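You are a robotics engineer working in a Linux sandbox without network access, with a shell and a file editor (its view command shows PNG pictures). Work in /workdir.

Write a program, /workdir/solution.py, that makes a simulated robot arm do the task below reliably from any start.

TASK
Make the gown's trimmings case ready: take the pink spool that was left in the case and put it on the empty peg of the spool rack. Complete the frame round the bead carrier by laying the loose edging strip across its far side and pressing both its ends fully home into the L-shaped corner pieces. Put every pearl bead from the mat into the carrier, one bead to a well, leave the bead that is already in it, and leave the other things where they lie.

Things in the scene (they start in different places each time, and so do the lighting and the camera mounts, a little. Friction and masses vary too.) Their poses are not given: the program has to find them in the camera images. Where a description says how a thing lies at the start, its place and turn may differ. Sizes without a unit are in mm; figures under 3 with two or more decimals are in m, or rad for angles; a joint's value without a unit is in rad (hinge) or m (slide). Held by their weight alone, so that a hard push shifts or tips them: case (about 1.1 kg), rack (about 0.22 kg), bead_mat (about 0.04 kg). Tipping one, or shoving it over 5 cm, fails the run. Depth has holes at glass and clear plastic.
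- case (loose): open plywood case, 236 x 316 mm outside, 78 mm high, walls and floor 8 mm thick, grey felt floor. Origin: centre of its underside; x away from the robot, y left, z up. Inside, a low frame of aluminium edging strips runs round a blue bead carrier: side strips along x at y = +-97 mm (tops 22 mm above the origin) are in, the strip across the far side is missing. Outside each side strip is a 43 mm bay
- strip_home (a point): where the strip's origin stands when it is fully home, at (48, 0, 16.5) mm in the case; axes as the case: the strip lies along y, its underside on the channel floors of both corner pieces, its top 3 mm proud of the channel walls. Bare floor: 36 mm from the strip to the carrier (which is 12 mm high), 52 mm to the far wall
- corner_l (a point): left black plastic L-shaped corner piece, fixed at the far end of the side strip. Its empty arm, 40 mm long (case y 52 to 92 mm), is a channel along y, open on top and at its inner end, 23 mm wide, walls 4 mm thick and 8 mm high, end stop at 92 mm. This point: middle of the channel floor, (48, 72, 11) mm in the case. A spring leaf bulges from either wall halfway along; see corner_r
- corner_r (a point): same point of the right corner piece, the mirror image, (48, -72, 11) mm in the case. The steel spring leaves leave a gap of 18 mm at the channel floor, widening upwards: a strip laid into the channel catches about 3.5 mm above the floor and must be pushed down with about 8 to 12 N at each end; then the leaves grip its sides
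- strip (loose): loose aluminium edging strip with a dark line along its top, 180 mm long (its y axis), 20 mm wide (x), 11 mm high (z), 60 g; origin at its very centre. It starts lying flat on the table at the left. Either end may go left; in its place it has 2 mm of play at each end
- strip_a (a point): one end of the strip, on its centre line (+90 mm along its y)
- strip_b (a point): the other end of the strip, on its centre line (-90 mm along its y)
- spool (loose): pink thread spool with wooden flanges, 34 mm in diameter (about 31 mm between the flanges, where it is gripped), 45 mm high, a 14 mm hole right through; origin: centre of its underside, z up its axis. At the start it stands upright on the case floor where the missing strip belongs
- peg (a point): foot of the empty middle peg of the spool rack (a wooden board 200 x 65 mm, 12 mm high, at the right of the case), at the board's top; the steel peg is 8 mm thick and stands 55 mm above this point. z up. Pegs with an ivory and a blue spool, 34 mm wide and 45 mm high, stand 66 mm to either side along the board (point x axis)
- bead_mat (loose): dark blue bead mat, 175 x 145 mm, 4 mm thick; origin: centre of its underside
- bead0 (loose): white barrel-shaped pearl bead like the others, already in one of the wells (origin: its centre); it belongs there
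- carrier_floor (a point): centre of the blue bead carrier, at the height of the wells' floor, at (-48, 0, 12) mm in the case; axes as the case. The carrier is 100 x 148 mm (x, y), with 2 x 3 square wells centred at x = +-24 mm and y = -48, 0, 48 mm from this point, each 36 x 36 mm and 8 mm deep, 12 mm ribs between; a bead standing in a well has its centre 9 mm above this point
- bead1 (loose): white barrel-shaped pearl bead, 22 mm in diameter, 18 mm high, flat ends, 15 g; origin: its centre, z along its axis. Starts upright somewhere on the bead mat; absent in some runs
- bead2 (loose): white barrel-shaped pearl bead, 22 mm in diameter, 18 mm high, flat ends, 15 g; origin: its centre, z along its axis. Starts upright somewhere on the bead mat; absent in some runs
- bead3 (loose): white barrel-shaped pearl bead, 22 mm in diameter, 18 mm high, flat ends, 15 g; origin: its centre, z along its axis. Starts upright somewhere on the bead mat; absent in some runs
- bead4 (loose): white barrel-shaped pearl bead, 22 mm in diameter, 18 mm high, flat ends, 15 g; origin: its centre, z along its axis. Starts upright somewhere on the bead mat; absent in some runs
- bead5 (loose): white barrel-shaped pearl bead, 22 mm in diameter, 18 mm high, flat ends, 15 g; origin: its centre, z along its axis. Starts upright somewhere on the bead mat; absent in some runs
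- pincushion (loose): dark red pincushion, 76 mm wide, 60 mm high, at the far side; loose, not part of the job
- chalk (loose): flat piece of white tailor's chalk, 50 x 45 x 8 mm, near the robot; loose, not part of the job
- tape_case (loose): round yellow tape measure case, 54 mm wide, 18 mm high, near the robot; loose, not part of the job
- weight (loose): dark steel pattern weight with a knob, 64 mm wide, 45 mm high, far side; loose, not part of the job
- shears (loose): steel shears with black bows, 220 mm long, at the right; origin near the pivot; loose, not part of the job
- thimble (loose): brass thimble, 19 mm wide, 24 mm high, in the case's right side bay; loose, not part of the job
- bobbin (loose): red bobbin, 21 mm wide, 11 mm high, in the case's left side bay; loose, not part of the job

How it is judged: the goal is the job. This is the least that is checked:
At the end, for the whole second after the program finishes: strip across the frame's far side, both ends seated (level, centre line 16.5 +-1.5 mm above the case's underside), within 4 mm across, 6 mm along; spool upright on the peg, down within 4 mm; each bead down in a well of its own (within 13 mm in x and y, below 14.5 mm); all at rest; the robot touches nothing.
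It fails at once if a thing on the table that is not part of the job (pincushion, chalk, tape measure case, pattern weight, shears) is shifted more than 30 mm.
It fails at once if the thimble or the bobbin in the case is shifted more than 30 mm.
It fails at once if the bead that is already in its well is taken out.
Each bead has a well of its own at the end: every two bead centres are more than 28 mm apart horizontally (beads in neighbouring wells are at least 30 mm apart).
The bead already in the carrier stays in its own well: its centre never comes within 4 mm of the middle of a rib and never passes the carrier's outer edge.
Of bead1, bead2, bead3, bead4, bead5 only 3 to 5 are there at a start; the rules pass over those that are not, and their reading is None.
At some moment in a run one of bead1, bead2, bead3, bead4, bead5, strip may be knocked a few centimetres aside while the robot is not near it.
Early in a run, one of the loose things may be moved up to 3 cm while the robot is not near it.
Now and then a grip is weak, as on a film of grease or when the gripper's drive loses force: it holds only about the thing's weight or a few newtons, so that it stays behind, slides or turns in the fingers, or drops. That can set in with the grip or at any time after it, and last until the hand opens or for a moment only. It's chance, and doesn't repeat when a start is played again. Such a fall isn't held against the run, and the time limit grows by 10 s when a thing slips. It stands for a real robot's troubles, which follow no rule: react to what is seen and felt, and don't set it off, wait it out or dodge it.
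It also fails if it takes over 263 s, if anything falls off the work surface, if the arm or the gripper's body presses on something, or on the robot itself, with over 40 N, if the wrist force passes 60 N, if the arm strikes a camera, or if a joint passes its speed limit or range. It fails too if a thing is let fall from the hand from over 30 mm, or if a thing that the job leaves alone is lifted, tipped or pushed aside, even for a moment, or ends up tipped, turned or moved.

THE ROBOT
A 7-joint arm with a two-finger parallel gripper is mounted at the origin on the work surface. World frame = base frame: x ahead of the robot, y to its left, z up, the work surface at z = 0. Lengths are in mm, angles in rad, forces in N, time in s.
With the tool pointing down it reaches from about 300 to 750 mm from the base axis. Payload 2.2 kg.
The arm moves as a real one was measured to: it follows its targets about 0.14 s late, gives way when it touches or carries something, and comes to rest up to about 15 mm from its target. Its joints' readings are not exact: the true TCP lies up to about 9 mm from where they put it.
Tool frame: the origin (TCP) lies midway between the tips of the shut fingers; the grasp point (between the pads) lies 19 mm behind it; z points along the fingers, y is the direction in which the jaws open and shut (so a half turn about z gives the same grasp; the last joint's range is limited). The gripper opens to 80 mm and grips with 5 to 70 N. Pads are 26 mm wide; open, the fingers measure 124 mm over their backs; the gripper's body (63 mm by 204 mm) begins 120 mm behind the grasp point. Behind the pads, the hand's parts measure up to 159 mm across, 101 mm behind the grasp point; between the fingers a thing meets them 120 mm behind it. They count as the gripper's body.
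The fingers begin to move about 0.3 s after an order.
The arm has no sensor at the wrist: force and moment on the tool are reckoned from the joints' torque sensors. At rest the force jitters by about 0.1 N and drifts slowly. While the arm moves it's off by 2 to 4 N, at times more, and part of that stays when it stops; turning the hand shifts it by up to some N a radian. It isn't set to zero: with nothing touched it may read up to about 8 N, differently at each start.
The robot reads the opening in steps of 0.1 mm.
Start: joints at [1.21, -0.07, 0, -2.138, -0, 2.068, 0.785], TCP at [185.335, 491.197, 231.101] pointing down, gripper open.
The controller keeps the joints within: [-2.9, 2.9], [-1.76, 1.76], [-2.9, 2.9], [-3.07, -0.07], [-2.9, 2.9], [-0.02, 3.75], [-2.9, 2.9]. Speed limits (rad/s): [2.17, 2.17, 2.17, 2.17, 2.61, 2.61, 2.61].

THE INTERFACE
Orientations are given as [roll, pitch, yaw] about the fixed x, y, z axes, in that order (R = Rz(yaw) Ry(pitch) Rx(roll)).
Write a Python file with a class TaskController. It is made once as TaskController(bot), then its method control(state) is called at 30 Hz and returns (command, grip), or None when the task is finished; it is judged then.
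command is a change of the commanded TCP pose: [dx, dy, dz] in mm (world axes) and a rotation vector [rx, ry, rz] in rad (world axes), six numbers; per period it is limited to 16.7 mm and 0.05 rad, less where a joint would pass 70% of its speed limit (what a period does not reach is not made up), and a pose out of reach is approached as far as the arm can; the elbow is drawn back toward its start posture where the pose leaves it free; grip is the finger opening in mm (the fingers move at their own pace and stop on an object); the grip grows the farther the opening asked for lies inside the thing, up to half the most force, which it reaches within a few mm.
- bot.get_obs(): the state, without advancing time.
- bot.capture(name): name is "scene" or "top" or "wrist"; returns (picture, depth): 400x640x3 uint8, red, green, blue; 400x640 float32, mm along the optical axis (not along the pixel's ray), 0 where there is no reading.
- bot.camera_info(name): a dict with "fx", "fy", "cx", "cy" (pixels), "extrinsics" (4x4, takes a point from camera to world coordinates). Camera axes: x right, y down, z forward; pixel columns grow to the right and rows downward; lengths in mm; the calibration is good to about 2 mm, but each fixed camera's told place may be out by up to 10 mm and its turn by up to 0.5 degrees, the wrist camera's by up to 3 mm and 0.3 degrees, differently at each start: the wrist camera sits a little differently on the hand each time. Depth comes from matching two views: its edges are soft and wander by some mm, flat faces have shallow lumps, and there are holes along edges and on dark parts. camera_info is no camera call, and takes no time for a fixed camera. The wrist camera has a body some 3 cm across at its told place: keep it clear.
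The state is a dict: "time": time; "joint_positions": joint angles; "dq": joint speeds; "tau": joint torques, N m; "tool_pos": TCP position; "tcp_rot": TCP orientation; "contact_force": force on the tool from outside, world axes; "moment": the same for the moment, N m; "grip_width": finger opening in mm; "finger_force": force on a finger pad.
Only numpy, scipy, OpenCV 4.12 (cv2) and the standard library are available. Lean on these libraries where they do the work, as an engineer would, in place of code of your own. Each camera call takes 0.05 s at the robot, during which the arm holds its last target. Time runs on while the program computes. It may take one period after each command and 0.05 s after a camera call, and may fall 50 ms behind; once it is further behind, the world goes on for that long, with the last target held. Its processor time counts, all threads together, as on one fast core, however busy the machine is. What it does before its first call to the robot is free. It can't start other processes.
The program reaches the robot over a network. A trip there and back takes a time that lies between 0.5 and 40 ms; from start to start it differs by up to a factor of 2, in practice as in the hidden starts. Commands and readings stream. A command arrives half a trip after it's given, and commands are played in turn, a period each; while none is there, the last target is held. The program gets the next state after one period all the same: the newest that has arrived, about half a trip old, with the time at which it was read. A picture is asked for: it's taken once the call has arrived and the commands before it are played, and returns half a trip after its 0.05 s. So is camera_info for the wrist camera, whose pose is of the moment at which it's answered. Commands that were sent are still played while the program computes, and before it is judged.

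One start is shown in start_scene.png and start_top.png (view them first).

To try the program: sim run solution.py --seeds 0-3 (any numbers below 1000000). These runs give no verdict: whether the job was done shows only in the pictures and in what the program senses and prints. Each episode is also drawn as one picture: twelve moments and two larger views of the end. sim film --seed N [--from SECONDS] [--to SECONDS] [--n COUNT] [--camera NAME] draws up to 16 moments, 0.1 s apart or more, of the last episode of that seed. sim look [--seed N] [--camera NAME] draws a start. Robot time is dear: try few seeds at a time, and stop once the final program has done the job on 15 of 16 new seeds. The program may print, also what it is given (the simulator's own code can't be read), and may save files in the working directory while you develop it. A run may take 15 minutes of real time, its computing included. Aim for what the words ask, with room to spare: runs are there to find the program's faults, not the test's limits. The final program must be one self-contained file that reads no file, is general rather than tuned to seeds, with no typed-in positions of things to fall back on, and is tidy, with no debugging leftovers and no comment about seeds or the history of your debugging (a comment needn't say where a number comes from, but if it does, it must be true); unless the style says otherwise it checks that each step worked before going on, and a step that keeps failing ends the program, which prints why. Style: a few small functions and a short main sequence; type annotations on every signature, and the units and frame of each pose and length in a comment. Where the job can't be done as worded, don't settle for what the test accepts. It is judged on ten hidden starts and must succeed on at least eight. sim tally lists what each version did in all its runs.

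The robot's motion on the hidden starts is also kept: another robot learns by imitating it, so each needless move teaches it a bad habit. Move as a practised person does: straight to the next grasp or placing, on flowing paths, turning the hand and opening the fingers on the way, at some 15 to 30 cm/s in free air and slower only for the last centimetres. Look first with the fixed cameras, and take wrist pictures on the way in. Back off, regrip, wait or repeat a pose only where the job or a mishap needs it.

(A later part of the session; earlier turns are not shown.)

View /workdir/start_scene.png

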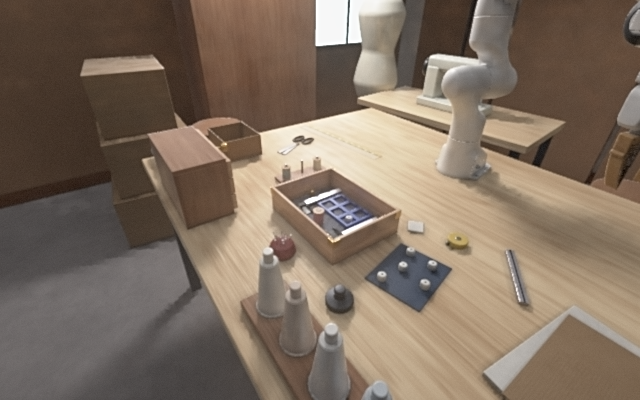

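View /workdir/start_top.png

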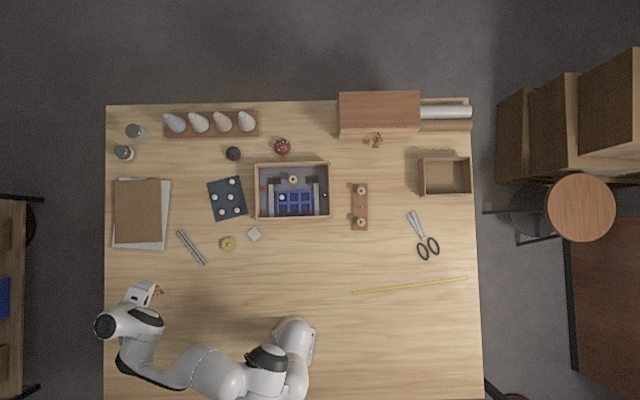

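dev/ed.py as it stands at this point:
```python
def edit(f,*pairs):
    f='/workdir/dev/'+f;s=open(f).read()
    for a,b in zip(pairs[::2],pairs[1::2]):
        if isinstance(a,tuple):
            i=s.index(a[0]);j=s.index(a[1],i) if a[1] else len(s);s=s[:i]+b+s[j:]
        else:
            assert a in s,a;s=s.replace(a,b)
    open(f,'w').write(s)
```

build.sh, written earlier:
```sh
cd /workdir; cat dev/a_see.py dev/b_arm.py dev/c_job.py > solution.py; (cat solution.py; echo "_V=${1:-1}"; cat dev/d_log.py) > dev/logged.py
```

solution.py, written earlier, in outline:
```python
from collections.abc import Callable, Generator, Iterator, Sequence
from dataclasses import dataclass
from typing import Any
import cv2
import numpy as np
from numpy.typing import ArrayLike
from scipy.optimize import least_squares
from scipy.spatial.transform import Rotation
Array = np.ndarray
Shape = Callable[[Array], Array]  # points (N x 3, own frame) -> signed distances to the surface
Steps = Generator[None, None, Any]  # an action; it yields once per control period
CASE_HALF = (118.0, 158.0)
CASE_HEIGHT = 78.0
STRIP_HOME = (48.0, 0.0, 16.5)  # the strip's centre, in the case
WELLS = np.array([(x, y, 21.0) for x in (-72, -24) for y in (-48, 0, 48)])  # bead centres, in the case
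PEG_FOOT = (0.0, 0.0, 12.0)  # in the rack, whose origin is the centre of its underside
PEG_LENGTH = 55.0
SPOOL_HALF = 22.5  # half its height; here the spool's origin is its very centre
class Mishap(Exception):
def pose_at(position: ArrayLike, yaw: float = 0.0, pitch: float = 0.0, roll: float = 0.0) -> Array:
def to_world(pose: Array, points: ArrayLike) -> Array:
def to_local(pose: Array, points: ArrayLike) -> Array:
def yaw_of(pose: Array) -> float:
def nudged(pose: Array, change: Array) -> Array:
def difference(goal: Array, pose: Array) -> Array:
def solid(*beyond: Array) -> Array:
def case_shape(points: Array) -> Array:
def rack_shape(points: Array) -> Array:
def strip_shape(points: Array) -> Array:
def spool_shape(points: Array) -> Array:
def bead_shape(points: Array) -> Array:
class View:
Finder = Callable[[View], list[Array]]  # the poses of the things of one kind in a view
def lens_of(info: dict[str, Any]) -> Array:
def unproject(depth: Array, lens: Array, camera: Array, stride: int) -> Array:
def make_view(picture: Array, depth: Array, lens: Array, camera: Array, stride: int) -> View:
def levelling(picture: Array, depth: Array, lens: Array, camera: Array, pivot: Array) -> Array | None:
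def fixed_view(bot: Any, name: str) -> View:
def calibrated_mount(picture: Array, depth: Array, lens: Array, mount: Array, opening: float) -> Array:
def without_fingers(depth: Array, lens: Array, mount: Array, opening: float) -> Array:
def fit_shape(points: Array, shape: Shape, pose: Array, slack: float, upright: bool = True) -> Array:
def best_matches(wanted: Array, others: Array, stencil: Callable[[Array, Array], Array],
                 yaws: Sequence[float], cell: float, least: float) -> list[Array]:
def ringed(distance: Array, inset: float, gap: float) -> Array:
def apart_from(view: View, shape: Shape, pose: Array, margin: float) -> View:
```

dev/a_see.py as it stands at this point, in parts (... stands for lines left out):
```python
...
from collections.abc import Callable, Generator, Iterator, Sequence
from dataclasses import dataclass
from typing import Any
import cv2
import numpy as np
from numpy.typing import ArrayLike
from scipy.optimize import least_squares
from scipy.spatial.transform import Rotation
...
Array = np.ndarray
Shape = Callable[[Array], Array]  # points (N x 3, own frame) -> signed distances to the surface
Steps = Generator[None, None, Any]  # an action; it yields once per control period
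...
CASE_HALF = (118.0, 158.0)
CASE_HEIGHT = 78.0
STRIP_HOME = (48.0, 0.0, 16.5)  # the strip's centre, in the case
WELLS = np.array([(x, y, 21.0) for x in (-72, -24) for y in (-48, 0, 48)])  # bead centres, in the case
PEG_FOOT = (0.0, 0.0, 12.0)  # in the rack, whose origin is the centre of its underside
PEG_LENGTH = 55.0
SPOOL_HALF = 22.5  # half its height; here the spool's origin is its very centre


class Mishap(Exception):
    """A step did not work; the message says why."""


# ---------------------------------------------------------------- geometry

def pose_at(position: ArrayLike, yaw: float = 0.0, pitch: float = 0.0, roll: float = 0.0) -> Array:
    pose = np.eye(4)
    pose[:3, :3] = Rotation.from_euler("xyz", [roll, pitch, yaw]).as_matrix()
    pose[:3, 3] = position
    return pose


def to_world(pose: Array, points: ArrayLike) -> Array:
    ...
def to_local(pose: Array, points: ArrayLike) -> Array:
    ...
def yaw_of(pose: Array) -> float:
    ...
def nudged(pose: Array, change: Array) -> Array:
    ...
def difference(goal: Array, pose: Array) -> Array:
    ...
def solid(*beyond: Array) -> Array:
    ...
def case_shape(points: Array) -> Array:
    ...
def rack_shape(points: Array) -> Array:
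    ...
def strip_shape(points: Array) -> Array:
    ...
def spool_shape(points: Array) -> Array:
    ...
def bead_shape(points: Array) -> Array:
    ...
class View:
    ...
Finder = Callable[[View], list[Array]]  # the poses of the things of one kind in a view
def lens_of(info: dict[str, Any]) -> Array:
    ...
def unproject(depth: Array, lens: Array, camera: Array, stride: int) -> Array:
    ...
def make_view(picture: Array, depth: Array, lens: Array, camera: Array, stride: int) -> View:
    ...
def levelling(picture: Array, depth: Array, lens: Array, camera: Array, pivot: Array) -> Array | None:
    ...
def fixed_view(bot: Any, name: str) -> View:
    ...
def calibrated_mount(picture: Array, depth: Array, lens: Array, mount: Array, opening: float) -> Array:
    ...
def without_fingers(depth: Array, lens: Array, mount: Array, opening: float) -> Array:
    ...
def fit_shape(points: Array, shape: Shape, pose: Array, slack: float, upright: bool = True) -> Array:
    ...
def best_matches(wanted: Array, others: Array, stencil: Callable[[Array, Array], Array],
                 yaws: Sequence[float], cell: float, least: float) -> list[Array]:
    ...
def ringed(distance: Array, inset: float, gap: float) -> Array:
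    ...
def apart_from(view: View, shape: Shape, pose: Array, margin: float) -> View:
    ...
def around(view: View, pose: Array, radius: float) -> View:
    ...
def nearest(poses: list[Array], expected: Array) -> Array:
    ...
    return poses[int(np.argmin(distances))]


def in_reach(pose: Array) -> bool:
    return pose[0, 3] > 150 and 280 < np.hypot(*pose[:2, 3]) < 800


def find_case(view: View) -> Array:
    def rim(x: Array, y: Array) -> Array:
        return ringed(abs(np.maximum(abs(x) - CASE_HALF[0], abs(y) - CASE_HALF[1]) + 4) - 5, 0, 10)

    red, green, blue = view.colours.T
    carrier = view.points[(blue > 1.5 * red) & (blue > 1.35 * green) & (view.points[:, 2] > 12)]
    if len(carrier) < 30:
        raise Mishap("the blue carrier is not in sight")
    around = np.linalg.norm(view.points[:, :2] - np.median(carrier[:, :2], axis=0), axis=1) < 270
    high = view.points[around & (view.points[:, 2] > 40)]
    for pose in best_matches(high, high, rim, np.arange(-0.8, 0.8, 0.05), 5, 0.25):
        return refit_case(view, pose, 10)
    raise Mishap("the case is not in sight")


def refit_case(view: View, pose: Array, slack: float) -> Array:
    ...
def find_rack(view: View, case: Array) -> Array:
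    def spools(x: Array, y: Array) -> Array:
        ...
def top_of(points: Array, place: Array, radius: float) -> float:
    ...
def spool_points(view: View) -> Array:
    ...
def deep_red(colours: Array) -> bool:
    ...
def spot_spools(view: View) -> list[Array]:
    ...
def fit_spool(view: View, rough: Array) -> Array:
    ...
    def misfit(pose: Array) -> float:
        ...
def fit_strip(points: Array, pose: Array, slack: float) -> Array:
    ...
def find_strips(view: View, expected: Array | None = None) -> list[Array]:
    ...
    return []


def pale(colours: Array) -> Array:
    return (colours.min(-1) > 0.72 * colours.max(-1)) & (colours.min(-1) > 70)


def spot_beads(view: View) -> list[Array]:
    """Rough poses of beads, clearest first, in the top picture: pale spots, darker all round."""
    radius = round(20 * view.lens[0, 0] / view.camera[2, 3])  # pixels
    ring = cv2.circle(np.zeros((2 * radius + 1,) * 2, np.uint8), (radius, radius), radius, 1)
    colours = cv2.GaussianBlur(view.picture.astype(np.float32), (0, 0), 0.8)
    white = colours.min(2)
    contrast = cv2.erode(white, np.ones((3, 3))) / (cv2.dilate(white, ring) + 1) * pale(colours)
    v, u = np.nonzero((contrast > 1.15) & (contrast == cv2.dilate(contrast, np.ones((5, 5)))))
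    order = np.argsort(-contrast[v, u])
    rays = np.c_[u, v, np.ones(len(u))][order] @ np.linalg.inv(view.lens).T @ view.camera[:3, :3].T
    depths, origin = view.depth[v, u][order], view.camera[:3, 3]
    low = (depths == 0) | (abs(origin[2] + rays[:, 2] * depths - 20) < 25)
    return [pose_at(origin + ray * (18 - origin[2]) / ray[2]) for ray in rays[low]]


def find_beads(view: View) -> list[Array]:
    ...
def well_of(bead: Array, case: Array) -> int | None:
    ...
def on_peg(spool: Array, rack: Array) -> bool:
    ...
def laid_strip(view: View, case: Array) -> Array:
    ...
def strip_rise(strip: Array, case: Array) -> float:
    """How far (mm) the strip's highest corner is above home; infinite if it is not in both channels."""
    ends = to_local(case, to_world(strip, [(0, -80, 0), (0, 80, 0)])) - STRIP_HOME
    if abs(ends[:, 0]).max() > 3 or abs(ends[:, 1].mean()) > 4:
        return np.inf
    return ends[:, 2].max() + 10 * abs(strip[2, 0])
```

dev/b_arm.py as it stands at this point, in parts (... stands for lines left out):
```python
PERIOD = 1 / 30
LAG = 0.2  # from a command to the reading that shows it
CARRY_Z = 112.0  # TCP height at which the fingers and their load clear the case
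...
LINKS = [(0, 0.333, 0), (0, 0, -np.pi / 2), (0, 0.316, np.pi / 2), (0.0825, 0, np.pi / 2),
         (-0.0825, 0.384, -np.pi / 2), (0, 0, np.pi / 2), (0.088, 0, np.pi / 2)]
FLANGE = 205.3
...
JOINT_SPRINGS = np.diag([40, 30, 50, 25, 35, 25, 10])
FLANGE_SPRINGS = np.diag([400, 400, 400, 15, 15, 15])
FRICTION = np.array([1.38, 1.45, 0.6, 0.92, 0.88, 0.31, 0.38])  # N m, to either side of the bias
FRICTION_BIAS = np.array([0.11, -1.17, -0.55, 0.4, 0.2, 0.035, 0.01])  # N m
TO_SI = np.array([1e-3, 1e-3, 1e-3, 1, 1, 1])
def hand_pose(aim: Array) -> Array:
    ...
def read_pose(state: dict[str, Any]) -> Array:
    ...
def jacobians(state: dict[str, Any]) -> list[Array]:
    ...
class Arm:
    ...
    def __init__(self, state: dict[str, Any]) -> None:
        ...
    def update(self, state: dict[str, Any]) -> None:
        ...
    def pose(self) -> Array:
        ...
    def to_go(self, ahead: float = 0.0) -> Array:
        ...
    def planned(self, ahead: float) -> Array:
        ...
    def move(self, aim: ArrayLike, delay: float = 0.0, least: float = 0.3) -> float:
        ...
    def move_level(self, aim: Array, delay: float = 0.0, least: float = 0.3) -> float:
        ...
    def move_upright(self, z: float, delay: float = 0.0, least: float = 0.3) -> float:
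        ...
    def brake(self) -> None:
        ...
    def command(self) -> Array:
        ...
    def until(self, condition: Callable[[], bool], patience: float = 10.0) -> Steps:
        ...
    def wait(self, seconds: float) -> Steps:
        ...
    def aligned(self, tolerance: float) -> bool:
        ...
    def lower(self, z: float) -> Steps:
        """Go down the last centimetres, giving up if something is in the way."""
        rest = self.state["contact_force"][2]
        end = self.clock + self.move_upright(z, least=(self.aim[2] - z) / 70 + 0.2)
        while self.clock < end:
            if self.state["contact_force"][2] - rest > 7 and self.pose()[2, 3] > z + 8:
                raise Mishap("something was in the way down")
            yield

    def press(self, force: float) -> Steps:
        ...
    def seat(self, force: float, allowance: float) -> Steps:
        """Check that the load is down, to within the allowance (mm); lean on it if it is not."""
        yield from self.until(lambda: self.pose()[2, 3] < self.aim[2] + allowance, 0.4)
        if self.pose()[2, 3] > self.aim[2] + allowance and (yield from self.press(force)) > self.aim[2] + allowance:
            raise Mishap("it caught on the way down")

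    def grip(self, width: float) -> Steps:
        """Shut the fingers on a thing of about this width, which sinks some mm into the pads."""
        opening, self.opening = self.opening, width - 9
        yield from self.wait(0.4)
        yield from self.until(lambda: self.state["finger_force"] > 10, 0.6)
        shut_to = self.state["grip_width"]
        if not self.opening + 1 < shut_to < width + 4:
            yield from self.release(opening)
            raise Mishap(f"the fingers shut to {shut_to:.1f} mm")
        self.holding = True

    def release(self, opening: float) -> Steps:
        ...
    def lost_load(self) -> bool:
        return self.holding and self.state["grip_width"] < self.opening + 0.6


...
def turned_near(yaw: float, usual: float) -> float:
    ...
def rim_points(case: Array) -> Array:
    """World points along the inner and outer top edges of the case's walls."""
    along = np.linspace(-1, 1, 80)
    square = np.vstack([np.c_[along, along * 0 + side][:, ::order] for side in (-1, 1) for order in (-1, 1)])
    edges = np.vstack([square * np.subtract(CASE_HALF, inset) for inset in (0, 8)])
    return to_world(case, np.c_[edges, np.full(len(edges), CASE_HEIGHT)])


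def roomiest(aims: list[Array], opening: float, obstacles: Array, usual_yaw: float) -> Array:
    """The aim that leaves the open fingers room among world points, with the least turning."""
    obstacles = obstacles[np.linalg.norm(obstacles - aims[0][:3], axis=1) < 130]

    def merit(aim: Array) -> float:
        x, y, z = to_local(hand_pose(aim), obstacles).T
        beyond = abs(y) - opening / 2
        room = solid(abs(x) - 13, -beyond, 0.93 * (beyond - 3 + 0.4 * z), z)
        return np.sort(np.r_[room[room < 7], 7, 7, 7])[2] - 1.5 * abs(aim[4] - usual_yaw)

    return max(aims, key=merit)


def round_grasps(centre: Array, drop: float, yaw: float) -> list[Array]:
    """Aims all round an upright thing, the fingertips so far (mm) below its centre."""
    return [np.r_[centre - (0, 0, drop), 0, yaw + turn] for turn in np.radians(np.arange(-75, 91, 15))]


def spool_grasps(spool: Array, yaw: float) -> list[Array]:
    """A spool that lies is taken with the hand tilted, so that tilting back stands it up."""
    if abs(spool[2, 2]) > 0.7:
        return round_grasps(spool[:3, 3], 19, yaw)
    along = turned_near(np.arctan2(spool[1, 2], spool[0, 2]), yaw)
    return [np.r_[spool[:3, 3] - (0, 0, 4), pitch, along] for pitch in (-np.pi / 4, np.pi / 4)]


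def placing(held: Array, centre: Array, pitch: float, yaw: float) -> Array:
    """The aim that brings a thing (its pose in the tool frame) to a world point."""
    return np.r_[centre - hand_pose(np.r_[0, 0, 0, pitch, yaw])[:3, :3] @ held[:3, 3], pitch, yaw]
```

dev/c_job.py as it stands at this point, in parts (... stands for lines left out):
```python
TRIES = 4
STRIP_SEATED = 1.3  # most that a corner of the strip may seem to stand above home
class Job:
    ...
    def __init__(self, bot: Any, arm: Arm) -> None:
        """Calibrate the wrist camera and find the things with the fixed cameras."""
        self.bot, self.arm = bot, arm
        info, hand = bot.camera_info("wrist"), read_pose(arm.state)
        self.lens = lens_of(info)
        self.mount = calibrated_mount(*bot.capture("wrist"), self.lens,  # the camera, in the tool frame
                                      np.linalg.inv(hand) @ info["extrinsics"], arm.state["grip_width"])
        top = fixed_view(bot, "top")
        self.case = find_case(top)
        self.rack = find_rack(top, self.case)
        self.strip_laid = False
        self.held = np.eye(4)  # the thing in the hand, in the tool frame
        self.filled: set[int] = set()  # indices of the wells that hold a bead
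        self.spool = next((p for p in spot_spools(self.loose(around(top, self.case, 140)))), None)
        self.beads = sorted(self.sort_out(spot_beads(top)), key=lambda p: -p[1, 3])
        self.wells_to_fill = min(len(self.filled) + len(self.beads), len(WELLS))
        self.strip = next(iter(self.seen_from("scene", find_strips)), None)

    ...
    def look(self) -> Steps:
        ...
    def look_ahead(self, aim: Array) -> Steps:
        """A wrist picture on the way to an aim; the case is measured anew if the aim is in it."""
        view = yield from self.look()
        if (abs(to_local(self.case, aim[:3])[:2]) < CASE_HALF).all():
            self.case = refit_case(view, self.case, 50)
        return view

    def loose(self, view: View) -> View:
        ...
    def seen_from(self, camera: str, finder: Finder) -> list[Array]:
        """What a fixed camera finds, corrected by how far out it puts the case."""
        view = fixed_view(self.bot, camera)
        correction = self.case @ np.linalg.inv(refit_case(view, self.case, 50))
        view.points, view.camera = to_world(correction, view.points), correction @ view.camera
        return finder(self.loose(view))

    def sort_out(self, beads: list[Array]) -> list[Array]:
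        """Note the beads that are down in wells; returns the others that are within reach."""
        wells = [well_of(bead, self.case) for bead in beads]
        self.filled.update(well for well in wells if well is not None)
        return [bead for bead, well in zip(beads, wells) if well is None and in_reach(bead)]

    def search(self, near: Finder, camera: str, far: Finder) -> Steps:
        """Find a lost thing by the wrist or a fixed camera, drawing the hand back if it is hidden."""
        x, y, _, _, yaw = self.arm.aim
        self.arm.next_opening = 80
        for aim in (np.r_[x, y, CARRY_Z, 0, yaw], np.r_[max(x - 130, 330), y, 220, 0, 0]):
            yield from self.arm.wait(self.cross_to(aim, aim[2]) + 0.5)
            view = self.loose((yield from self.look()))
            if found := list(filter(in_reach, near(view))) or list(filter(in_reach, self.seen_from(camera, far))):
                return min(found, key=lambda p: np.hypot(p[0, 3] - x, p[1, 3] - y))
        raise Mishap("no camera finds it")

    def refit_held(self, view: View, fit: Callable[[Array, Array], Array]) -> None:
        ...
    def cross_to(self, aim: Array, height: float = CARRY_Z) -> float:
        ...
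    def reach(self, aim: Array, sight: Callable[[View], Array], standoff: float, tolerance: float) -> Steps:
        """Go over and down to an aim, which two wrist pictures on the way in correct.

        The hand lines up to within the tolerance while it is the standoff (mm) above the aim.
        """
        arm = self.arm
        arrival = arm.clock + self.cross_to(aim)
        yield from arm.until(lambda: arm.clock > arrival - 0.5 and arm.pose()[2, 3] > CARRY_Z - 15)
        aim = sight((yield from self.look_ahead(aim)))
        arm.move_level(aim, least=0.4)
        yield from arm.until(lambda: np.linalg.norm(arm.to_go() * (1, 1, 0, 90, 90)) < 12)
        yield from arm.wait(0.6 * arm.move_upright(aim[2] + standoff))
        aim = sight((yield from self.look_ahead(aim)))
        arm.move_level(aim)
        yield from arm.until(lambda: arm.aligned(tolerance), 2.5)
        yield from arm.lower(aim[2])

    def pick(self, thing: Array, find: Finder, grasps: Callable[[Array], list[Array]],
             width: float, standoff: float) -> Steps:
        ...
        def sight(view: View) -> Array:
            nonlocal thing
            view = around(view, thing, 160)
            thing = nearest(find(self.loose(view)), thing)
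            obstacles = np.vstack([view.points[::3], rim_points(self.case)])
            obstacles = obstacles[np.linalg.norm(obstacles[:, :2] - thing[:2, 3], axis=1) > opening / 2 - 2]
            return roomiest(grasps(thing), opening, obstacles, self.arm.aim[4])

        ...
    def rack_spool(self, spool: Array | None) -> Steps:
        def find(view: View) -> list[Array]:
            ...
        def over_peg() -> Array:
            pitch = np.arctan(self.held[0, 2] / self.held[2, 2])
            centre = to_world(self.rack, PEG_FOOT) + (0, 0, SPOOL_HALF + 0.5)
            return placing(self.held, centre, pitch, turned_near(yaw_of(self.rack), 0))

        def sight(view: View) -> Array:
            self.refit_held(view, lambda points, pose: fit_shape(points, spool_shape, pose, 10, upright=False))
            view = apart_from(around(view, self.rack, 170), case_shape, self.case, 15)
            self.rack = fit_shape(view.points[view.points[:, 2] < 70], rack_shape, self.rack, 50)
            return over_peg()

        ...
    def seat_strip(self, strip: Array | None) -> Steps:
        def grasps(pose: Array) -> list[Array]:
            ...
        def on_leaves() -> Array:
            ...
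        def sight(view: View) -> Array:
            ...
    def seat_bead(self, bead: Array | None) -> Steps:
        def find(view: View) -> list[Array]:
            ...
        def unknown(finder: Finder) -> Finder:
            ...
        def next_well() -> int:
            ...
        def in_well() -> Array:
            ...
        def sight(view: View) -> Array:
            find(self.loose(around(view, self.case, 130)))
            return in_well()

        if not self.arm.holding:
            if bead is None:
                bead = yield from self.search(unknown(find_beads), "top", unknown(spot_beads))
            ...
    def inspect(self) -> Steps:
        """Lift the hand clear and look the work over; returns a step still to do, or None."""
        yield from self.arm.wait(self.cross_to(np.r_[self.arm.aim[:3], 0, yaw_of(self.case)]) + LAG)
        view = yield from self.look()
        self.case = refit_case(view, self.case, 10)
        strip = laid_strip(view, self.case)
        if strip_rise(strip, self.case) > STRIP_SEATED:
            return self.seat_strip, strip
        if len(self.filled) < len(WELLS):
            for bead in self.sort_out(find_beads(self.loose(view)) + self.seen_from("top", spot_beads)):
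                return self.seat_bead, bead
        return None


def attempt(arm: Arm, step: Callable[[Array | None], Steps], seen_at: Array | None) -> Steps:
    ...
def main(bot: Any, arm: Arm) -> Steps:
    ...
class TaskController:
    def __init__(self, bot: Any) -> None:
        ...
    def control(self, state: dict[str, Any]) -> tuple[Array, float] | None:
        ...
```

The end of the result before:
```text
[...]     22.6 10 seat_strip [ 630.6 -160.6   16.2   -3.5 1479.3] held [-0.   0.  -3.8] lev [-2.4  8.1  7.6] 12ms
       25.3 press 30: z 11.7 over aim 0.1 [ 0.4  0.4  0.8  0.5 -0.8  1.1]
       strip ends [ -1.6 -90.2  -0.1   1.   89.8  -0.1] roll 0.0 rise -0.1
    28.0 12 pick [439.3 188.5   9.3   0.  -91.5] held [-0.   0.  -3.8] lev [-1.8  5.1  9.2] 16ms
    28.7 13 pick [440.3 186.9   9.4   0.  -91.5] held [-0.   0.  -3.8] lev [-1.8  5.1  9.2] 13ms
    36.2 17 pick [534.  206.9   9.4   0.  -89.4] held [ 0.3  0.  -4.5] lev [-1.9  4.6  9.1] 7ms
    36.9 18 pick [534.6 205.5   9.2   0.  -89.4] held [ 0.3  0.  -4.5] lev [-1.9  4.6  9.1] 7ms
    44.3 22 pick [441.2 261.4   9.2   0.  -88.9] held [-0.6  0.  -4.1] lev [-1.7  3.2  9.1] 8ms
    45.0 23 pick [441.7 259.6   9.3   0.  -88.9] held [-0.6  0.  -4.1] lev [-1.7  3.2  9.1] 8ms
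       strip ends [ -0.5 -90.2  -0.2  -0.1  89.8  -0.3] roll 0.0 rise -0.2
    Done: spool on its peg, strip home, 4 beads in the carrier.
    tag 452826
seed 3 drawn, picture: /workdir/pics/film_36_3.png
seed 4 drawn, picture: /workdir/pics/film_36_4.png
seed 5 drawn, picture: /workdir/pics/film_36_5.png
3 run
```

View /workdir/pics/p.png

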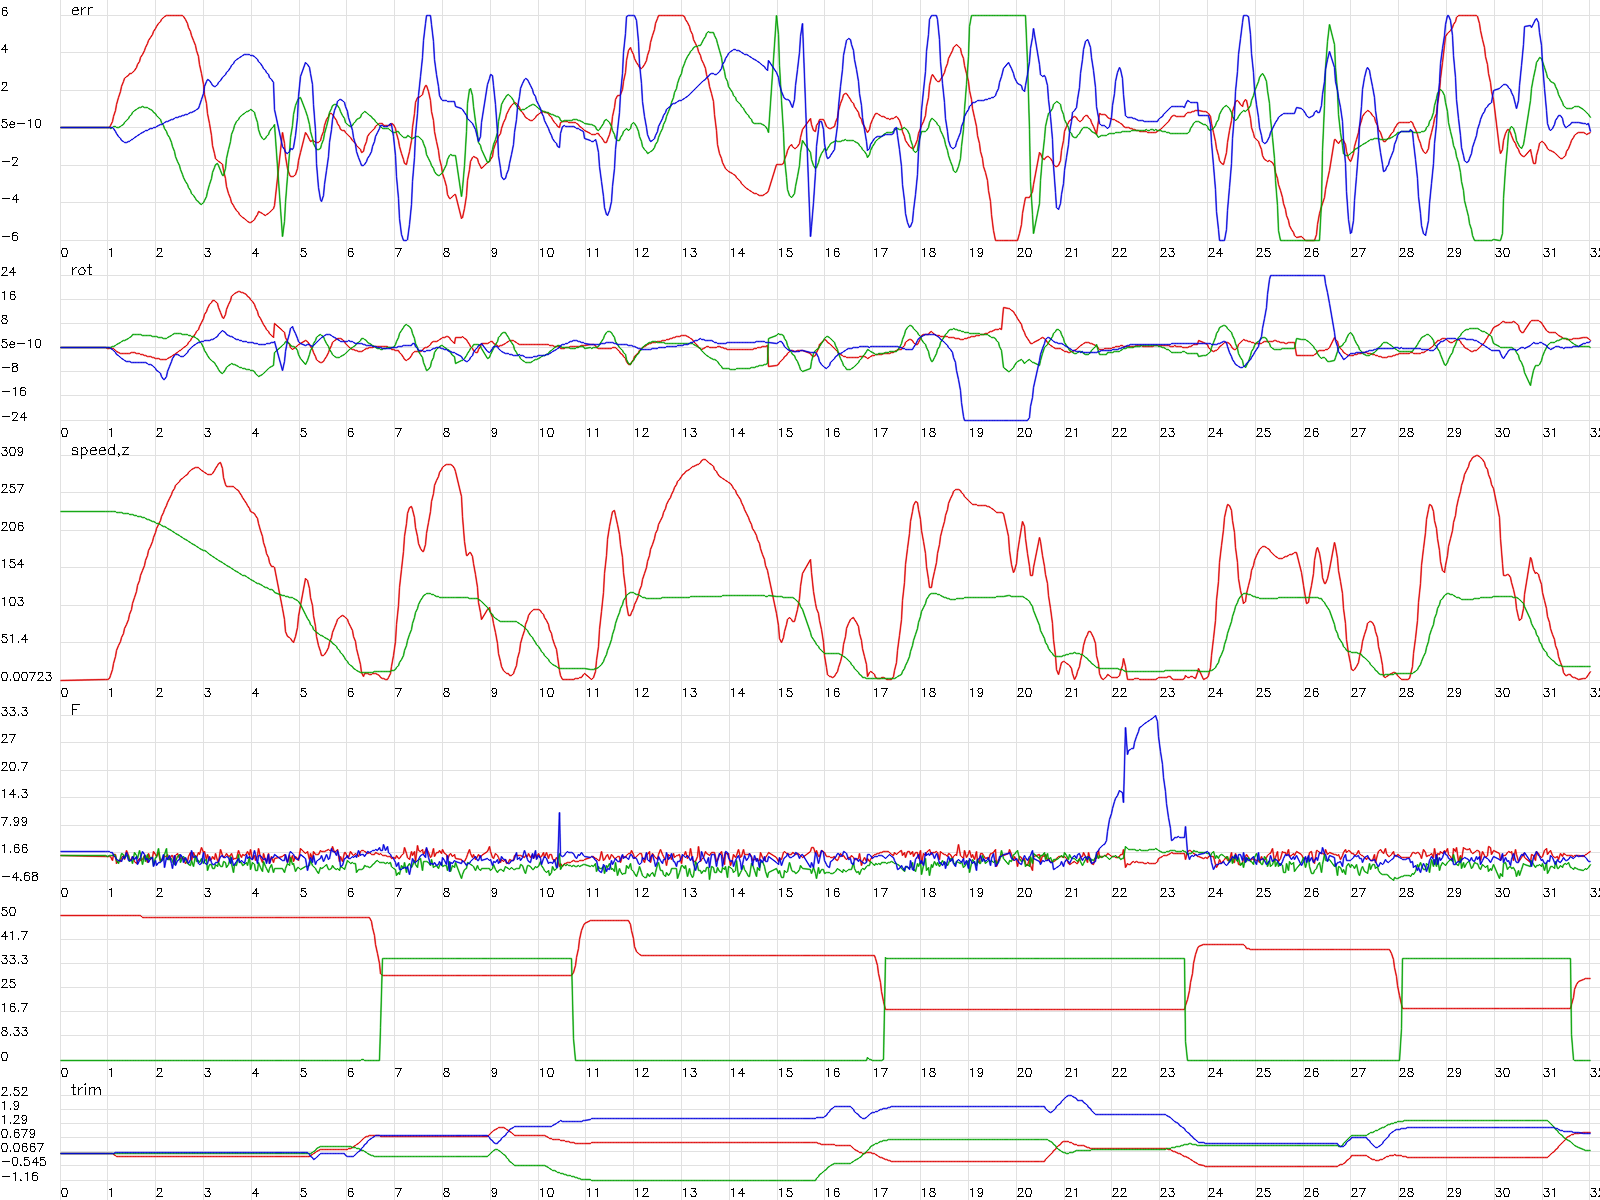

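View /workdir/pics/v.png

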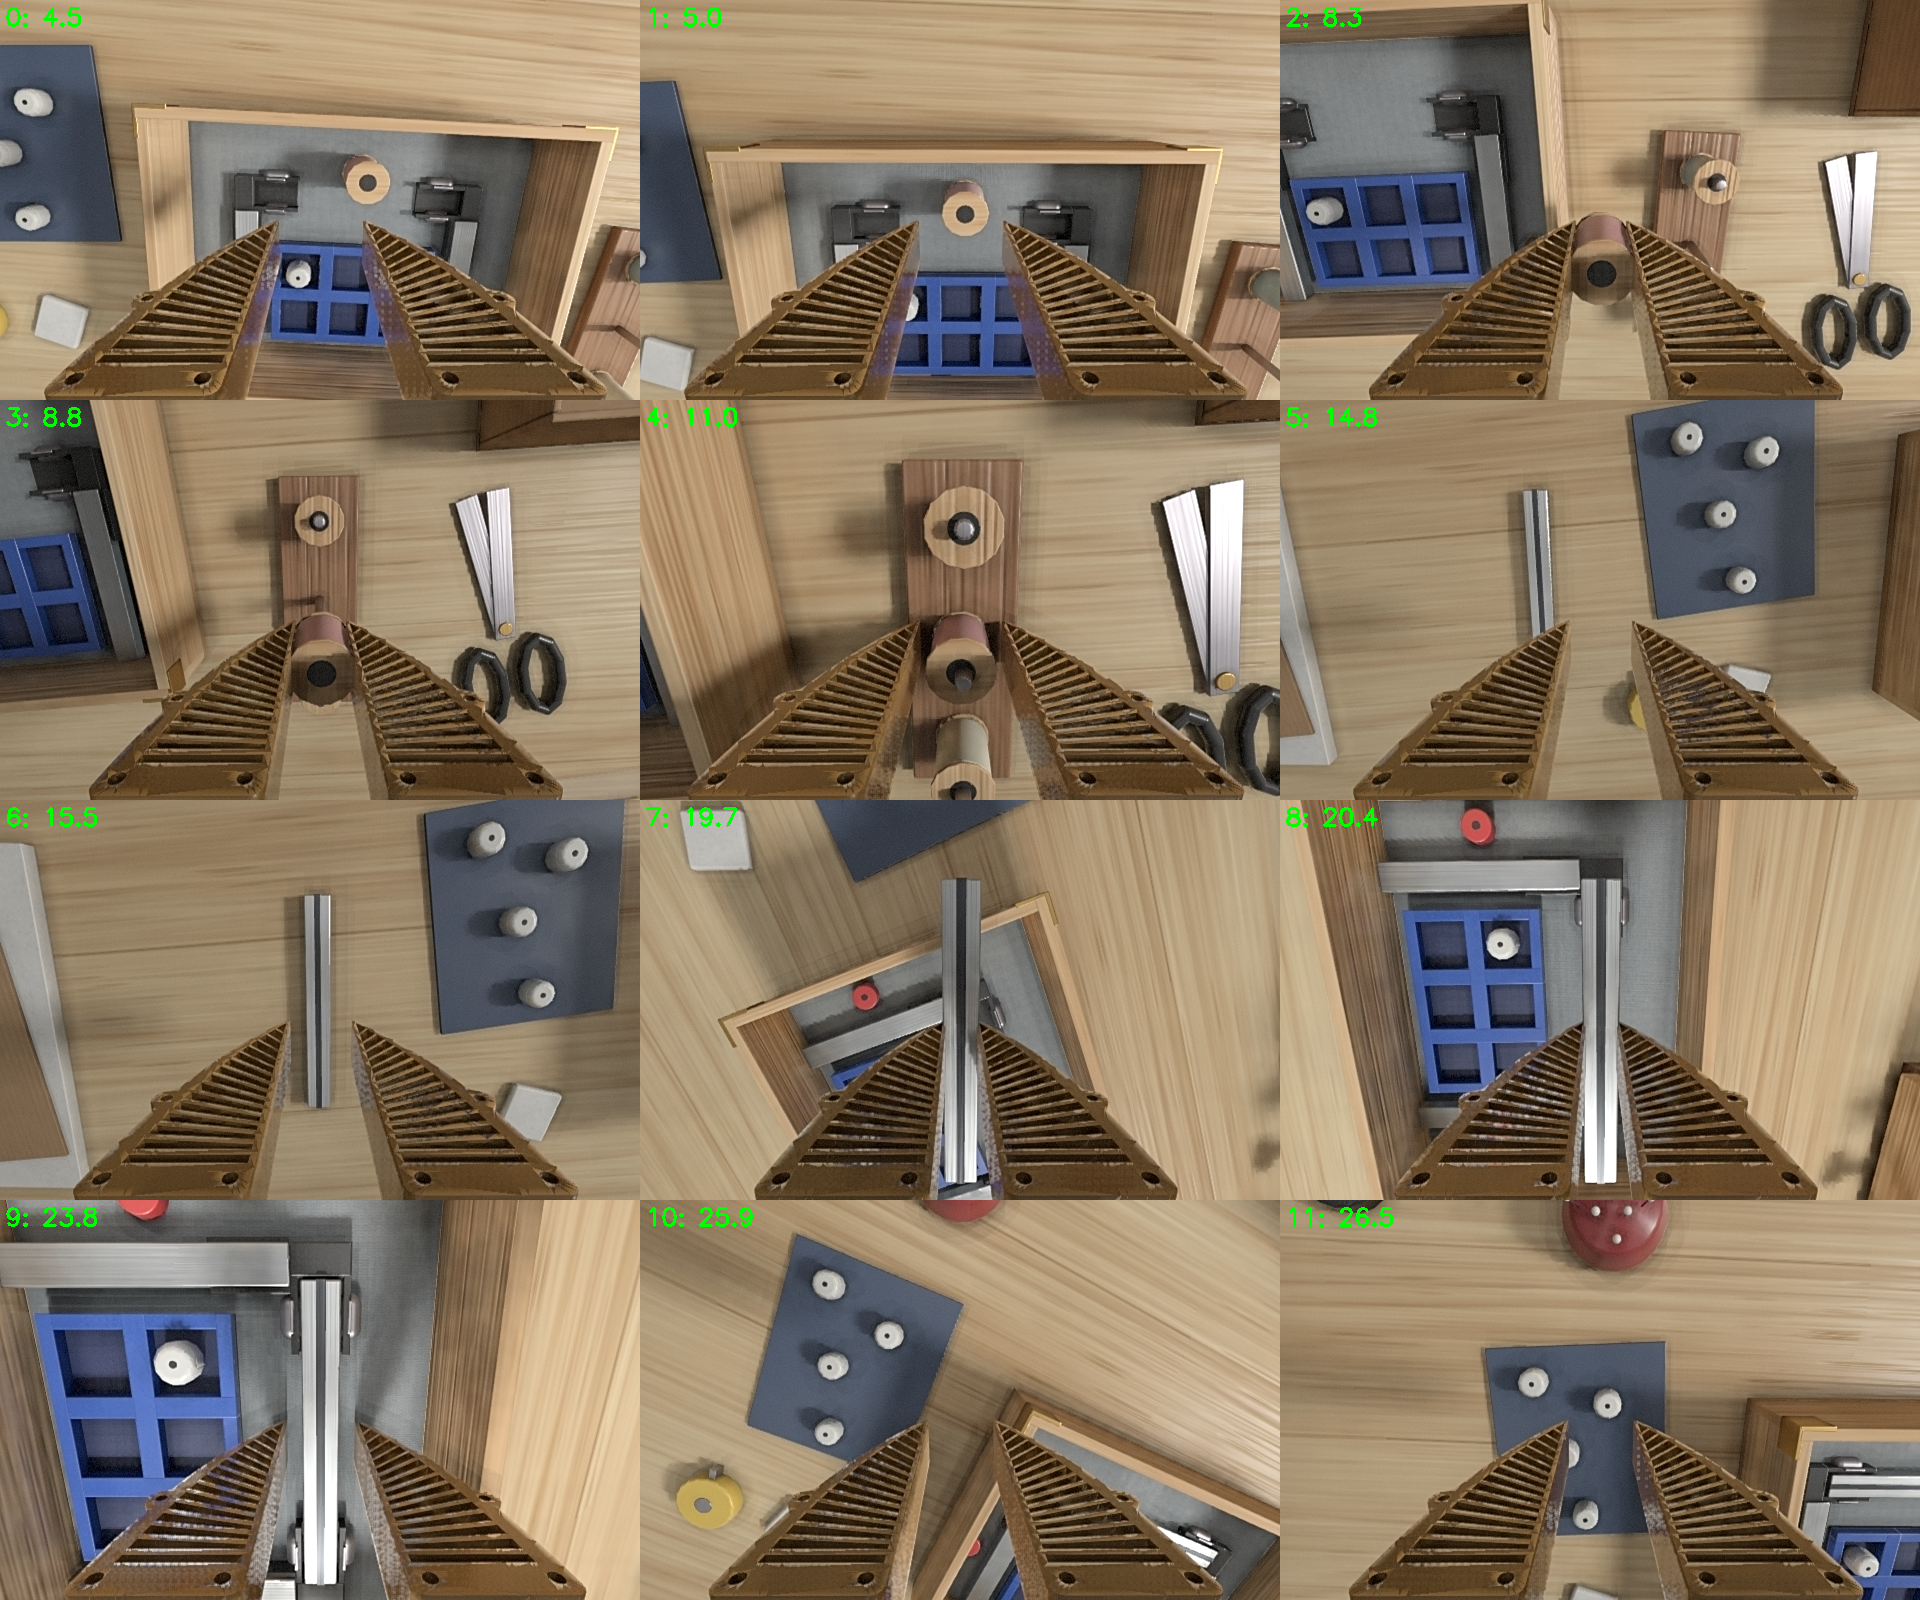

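```bash
cd /workdir; cat > dev/lib.py <<'E'
import sys;sys.path.insert(0,'/workdir')
from solution import *
import pickle,glob
np.set_printoptions(precision=1,suppress=True,linewidth=170)
def load(t):return pickle.load(open('data/run_%s.pkl'%t,'rb'))
def V(w,s=2):return make_view(w['picture'],w['depth'].astype(np.float32)/50,w['lens'],w['camera'],s)
E
cat > dev/t5.py <<'E'
from lib import *
for t in sys.argv[1:]:
    L=load(t);w=L['views'][4];v=V(w,1);Q=to_local(w['rack'],v.points)
    def c(x,r,lo,hi):
        q=Q[(np.hypot(Q[:,0]-x,Q[:,1])<r)&(Q[:,2]>lo)&(Q[:,2]<hi)];return q[:,:2].mean(0)
    r=fit_shape(v.points[abs(Q[:,0])>25],rack_shape,w['rack'],10)
    print(t,'peg',c(0,9,64,75),'spool',c(0,22,55,59),'far',c(66,22,55,59),c(66,9,64,75),'near',c(-66,22,55,59),'refit',to_local(w['rack'],r[:3,3]),round(1e3*(yaw_of(r)-yaw_of(w['rack']))))
E
python3 dev/t5.py 440796 455731 468296 442672 452826
cd dev; python3 - <<'E'
import os;os.chdir('/workdir');import sys;sys.path.insert(0,'dev')
from lib import *
L=load(442672)
for w in L['views'][24:28]:print(w['t'],w['aim'],to_local(w['case'],w['aim'][:3]))
L=load(440796)
for l in L['log']:
    if 63.4<l[0]['time']<64.2 or 66.8<l[0]['time']<67.5:print('%.2f w%.1f f%.1f z%.1f'%(l[0]['time'],l[0]['grip_width'],l[0]['finger_force'],l[2][2,3]),end=' | ')
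E
cd ..; sim film --seed 4 --from 46.5 --to 48.5 --n 4 --camera top
```

```text
440796 peg [ 1.5 -0.4] spool [1.9 0.6] far [66.9 -1.1] [66.7 -1.4] near [-59.5   0.5] refit [-0.2 -0.1  0. ] -15
455731 peg [ 1.3 -1.2] spool [2.7 0.7] far [66.8 -1.3] [66.3 -1.1] near [-59.6  -1.5] refit [-0.5 -1.5  0. ] 3
468296 peg [ 1.4 -0.8] spool [2.6 0.5] far [67.  -0.6] [66.7 -0.4] near [-59.8  -0.5] refit [-0.6 -0.7  0. ] 0
442672 peg [ 1.4 -0.1] spool [2.3 0.7] far [66.8 -0.6] [66.7 -0.3] near [-61.5  -0.3] refit [-0.3 -0.4  0. ] -3
452826 peg [ 1.3 -0.2] spool [2.6 0.9] far [67.  -0.4] [66.6 -0.3] near [-61.6  -0.1] refit [-0.5 -0.5  0. ] 0
46.5 [554.9 -41.3  18.1   0.   -0.2] [-71.2  48.   18.1]
47.4833 [554.9 -41.3 112.    0.   -0.2] [-71.2  48.  112. ]
48.3417 [645.2  -5.6 112.    0.   -1. ] [ 12.   98.4 112. ]
49.2 [632.  -10.8 112.    0.   -0.8] [ -0.2  91.1 112. ]
63.43 w30.3 f0.0 z9.0 | 63.47 w27.2 f0.0 z9.1 | 63.50 w23.9 f0.0 z9.2 | 63.53 w20.6 f1.2 z9.2 | 63.57 w17.5 f15.9 z9.2 | 63.60 w15.5 f29.2 z9.2 | 63.63 w14.6 f34.9 z9.2 | 63.67 w14.4 f35.0 z9.2 | 63.70 w14.4 f35.0 z9.2 | 63.73 w16.5 f14.5 z9.3 | 63.77 w19.2 f4.4 z9.6 | 63.80 w20.5 f1.3 z10.3 | 63.83 w20.9 f0.7 z11.5 | 63.87 w20.9 f0.6 z13.4 | 63.90 w20.6 f0.5 z16.1 | 63.93 w19.4 f0.1 z19.7 | 63.97 w16.2 f0.0 z24.1 | 64.00 w14.5 f0.0 z29.3 | 64.03 w13.7 f0.0 z35.4 | 64.07 w13.4 f0.0 z42.1 | 64.10 w13.2 f0.0 z49.4 | 64.13 w13.1 f0.0 z57.1 | 64.17 w13.0 f0.0 z65.1 | 66.81 w23.9 f0.0 z8.8 | 66.84 w20.6 f1.2 z8.8 | 66.88 w17.5 f16.0 z8.8 | 66.91 w15.5 f29.3 z8.8 | 66.94 w14.6 f35.0 z8.8 | 66.97 w14.4 f35.0 z8.8 | 67.01 w14.4 f35.0 z8.8 | 67.04 w14.9 f26.1 z9.0 | 67.08 w18.0 f8.0 z9.4 | 67.11 w19.9 f2.4 z10.2 | 67.14 w20.7 f1.1 z11.5 | 67.17 w20.5 f0.9 z13.6 | 67.21 w20.1 f0.8 z16.4 | 67.24 w18.1 f0.2 z20.0 | 67.28 w15.5 f0.0 z24.5 | 67.31 w14.2 f0.0 z29.8 | 67.34 w13.6 f0.0 z35.9 | 67.38 w13.3 f0.0 z42.7 | 67.41 w13.1 f0.0 z50.0 | 67.44 w13.0 f0.0 z57.8 | 67.47 w13.0 f0.0 z65.8 | picture: /workdir/pics/part_0_4.png
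```

```bash
cd /workdir/dev; python3 - <<'E'
from ed import edit
edit('a_see.py',
'abs(ends[:, 0]).max() > 3','abs(ends[:, 0]).max() > 5',
'def spot_beads(view: View)','def spot_beads(view: View, case: Array)',
'''in the top picture: pale spots, darker all round."""''','''in the top picture: pale spots, darker all round.

    In the case only the carrier counts, because the frame's glints look the same.
    """''',
'''    return [pose_at(origin + ray * (18 - origin[2]) / ray[2]) for ray in rays[low]]
''','''    poses = [pose_at(origin + ray * (18 - origin[2]) / ray[2]) for ray in rays[low]]
    return [pose for pose in poses if not in_case(pose[:3, 3], case)
            or abs(to_local(case, pose[:3, 3]) - WELLS).max(1).min() < 25]
''',
'def find_case(','''def in_case(point: Array, case: Array) -> bool:
    return bool((abs(to_local(case, point)[:2]) < CASE_HALF).all())


def find_case(''')
edit('b_arm.py',
'width - 9','width - 13','self.opening + 0.6','self.opening + 2','self.opening + 1 <','self.opening + 2.5 <',
('def roomiest','def placing'),'''def roomiest(aims: list[Array], opening: float, obstacles: Array, usual_yaw: float) -> Array:
    """The aim that leaves the open hand room among world points, least turned and shifted."""

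    def merit(aim: Array) -> float:
        x, y, z = to_local(hand_pose(aim), obstacles).T
        beyond = abs(y) - opening / 2
        fingers = solid(abs(x) - 13, -beyond, 0.93 * (beyond - 3 + 0.4 * z), z)
        room = np.minimum(fingers, solid(abs(x) - 32, abs(y) - 102, z + 139))
        least_room = np.sort(np.r_[room[room < 7], 7, 7, 7])[2]  # two stray points do not count
        return least_room - 1.5 * abs(aim[4] - usual_yaw) - 0.4 * np.linalg.norm(aim[:2] - aims[0][:2])

    return max(aims, key=merit)


def round_grasps(centre: Array, drop: float, yaw: float) -> list[Array]:
    """Aims all round an upright thing, the fingertips so far (mm) below its centre."""
    return [np.r_[centre + (shift * np.cos(turn), shift * np.sin(turn), -drop), 0, turn]
            for shift in (0, -6, 6) for turn in yaw + np.radians(np.arange(-75, 91, 15))]


def spool_grasps(spool: Array, yaw: float) -> list[Array]:
    """A spool that lies is taken with the hand tilted, so that tilting back stands it up."""
    if abs(spool[2, 2]) > 0.7:
        return round_grasps(spool[:3, 3], 19, yaw)
    along = turned_near(np.arctan2(spool[1, 2], spool[0, 2]), yaw)
    aims = [np.r_[spool[:3, 3] - (0, 0, 4), pitch, along] for pitch in (-0.87, 0.7)]
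    return sorted(aims, key=lambda aim: np.linalg.norm(to_world(hand_pose(aim), (0, 0, -FLANGE))[:2]))


''')
edit('c_job.py',
'spot_beads(top)','spot_beads(top, self.case)',
'unknown(spot_beads)','unknown(self.spot_beads)','"top", spot_beads','"top", self.spot_beads',
'    def sort_out(','''    def spot_beads(self, view: View) -> list[Array]:
        return spot_beads(view, self.case)

    def sort_out(''',
'if (abs(to_local(self.case, aim[:3])[:2]) < CASE_HALF).all():','if in_case(aim[:3], self.case):',
'''np.r_[max(x - 130, 330), y, 220, 0, 0]):''','''np.r_[max(x - 130, 330), y, 220, 0, 0],
                    np.r_[to_world(self.case, (-100, 0, 160)), 0, 0]):''',
'''        aim = sight((yield from self.look_ahead(aim)))
        arm.move_level(aim, least=0.4)
''','''        yield from arm.until(lambda: (arm.pose()[:2, 3] - aim[:2]) @ arm.pose()[:2, 0] < 25, 0.6)
        try:
            aim = sight((yield from self.look_ahead(aim)))
        except Mishap:  # a finger may still be hiding the place
            yield from arm.until(lambda: arm.clock > arrival + LAG)
            aim = sight((yield from self.look_ahead(aim)))
        arm.move_level(aim, least=0.4)
''',
'''            obstacles = np.vstack([view.points[::3], rim_points(self.case)])
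''','''            points = around(view, thing, 90).points
            obstacles = np.vstack([points[::len(points) // 2000 + 1], rim_points(self.case)])
''',
('            pitch = np.arctan(self.held[0, 2]','\n        def sight'),'''            pitch = np.clip(np.arctan(self.held[0, 2] / self.held[2, 2]), -0.95, 0.8)
            lean = np.sign(pitch) * np.pi / 2 if abs(pitch) > 0.5 else 0  # a tilted hand leans to the left
            centre = to_world(self.rack, PEG_FOOT) + (0, 0, SPOOL_HALF + 1)
            return placing(self.held, centre, pitch, turned_near(yaw_of(self.rack), 0) + lean)
''',
'spool_shape, pose, 10, upright','spool_shape, pose, 25, upright',
'''        except Mishap:  # a finger''','''        except Unseen:  # a finger''')
s=open('a_see.py').read().replace('raise Mishap','raise Unseen').replace('''says why."""
''','''says why."""


class Unseen(Mishap):
    """A picture does not show what was looked for."""
''');open('a_see.py','w').write(s)
E
cat > lay.py <<'E'

def main(bot,arm):
    job=Job(bot,arm);rng=np.random.default_rng(int(job.case[0,3]*100));yaw=yaw_of(job.case)
    yield from job.pick(job.spool,lambda v:[fit_spool(v,nearest(spot_spools(v),job.spool))],lambda p:[np.r_[p[:3,3]-(0,0,3),-.8,yaw]],33,55)
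    inside=job.case[0,3]<500
    a=np.r_[to_world(job.case,(45,-10,25)),.77,yaw+1.4] if inside else np.r_[to_world(job.case,(-200,-180,17)),.77,-1.9]
    yield from arm.wait(job.cross_to(a)+.3);yield from arm.lower(a[2]);yield from arm.wait(.3);yield from arm.release(45)
    print('laid',a)
    yield from attempt(arm,job.rack_spool,None)
    yield from arm.wait(arm.move_upright(CARRY_Z)+.3);yield from job.look()
E
cd ..; sh dev/build.sh; cat dev/logged.py dev/lay.py > dev/laytest.py; sim run dev/laytest.py --seeds 2-3
```

```text
seed 2: ran (12.08 s, 0.6 s of it while the program computed)
  peaks (forces smoothed over 0.04 s; joint_speed as a share of its limit): {'wrist_N': 1.2, 'joint_speed': 0.69}
  printed:
    5.3 1 pick [ 506.6 -235.5   27.7 -800.  -154.7] held [0. 0. 0.] lev [-2.1  2.4  5.8] 18ms
    5.6 2 pick [ 506.5 -236.    27.8 -800.  -154.7] held [0. 0. 0.] lev [-1.6  3.1  5.4] 17ms
       down 9.1 [-10.2  30.   31.1 -25.8  66.3  70.2]
    Giving up: the fingers shut to 20.0 mm.
    tag 455731
seed 3: ran (43.25 s, 0.7 s of it while the program computed)
  peaks (forces smoothed over 0.04 s; joint_speed as a share of its limit): {'wrist_N': 13.9, 'joint_speed': 0.7}
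  printed:
    5.2 1 pick [ 583.9 -161.6   27.9 -800.    10.9] held [0. 0. 0.] lev [-1.   3.   4.7] 12ms
    5.5 2 pick [ 583.6 -161.4   27.9 -800.    10.9] held [0. 0. 0.] lev [-1.   3.   4.7] 18ms
       down 6.6 [-1.5 -4.1  2.  12.6 18.5 -0.7]
    laid [ 319.9 -348.    17.     0.8   -1.9]
    17.8 4 pick [ 329.3 -349.2   11.3 -870.  1283. ] held [ 3.6  0.  -3.2] lev [-0.4  5.7  0.2] 15ms
    19.8 5 pick [ 326.8 -347.9   11.5 -870.  1288.4] held [ 3.6  0.  -3.2] lev [-0.4  5.7  0.2] 16ms
       down 23.3 [ 10.9  11.2   8.4  35.9 -28.1  57.7]
    26.0 6 rack_spool [ 448.1 -429.1   22.2  649.7 1514.5] held [-12.3   0.   -7.3] lev [-2.2  9.5  2. ] 20ms
    26.4 7 rack_spool [ 448.3 -428.9   22.2  649.6 1515.9] held [-12.3   0.   -7.4] lev [-2.   3.8  1.4] 19ms
    29.5 s, rack_spool: something was in the way down; trying again
    30.2 8 rack_spool [ 448.5 -428.1   22.   617.5 1514.9] held [-12.4   0.   -7.8] lev [-2.   3.8  1.4] 20ms
    30.5 9 rack_spool [ 448.8 -428.5   22.1  622.6 1516.1] held [-12.3   0.   -7.7] lev [-2.   3.8  1.4] 19ms
    33.6 s, rack_spool: something was in the way down; trying again
    34.4 10 rack_spool [ 448.5 -428.    21.9  597.8 1514.7] held [-12.4   0.   -8. ] lev [-2.   3.8  1.4] 16ms
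    34.6 11 rack_spool [ 448.7 -428.1   21.9  595.8 1515.9] held [-12.5   0.   -8. ] lev [-2.   3.8  1.4] 16ms
    37.8 s, rack_spool: something was in the way down; trying again
    38.5 12 rack_spool [ 448.3 -427.8   21.8  577.2 1514.9] held [-12.4   0.   -8.2] lev [-2.   3.8  1.4] 16ms
    38.8 13 rack_spool [ 448.5 -427.9   21.8  581.5 1515.2] held [-12.4   0.   -8.2] lev [-2.   3.8  1.4] 18ms
    Giving up: rack_spool failed 4 times, last because something was in the way down.
    tag 468296
seed 2 drawn, picture: /workdir/pics/film_38_2.png
seed 3 drawn, picture: /workdir/pics/film_38_3.png
2 run
```

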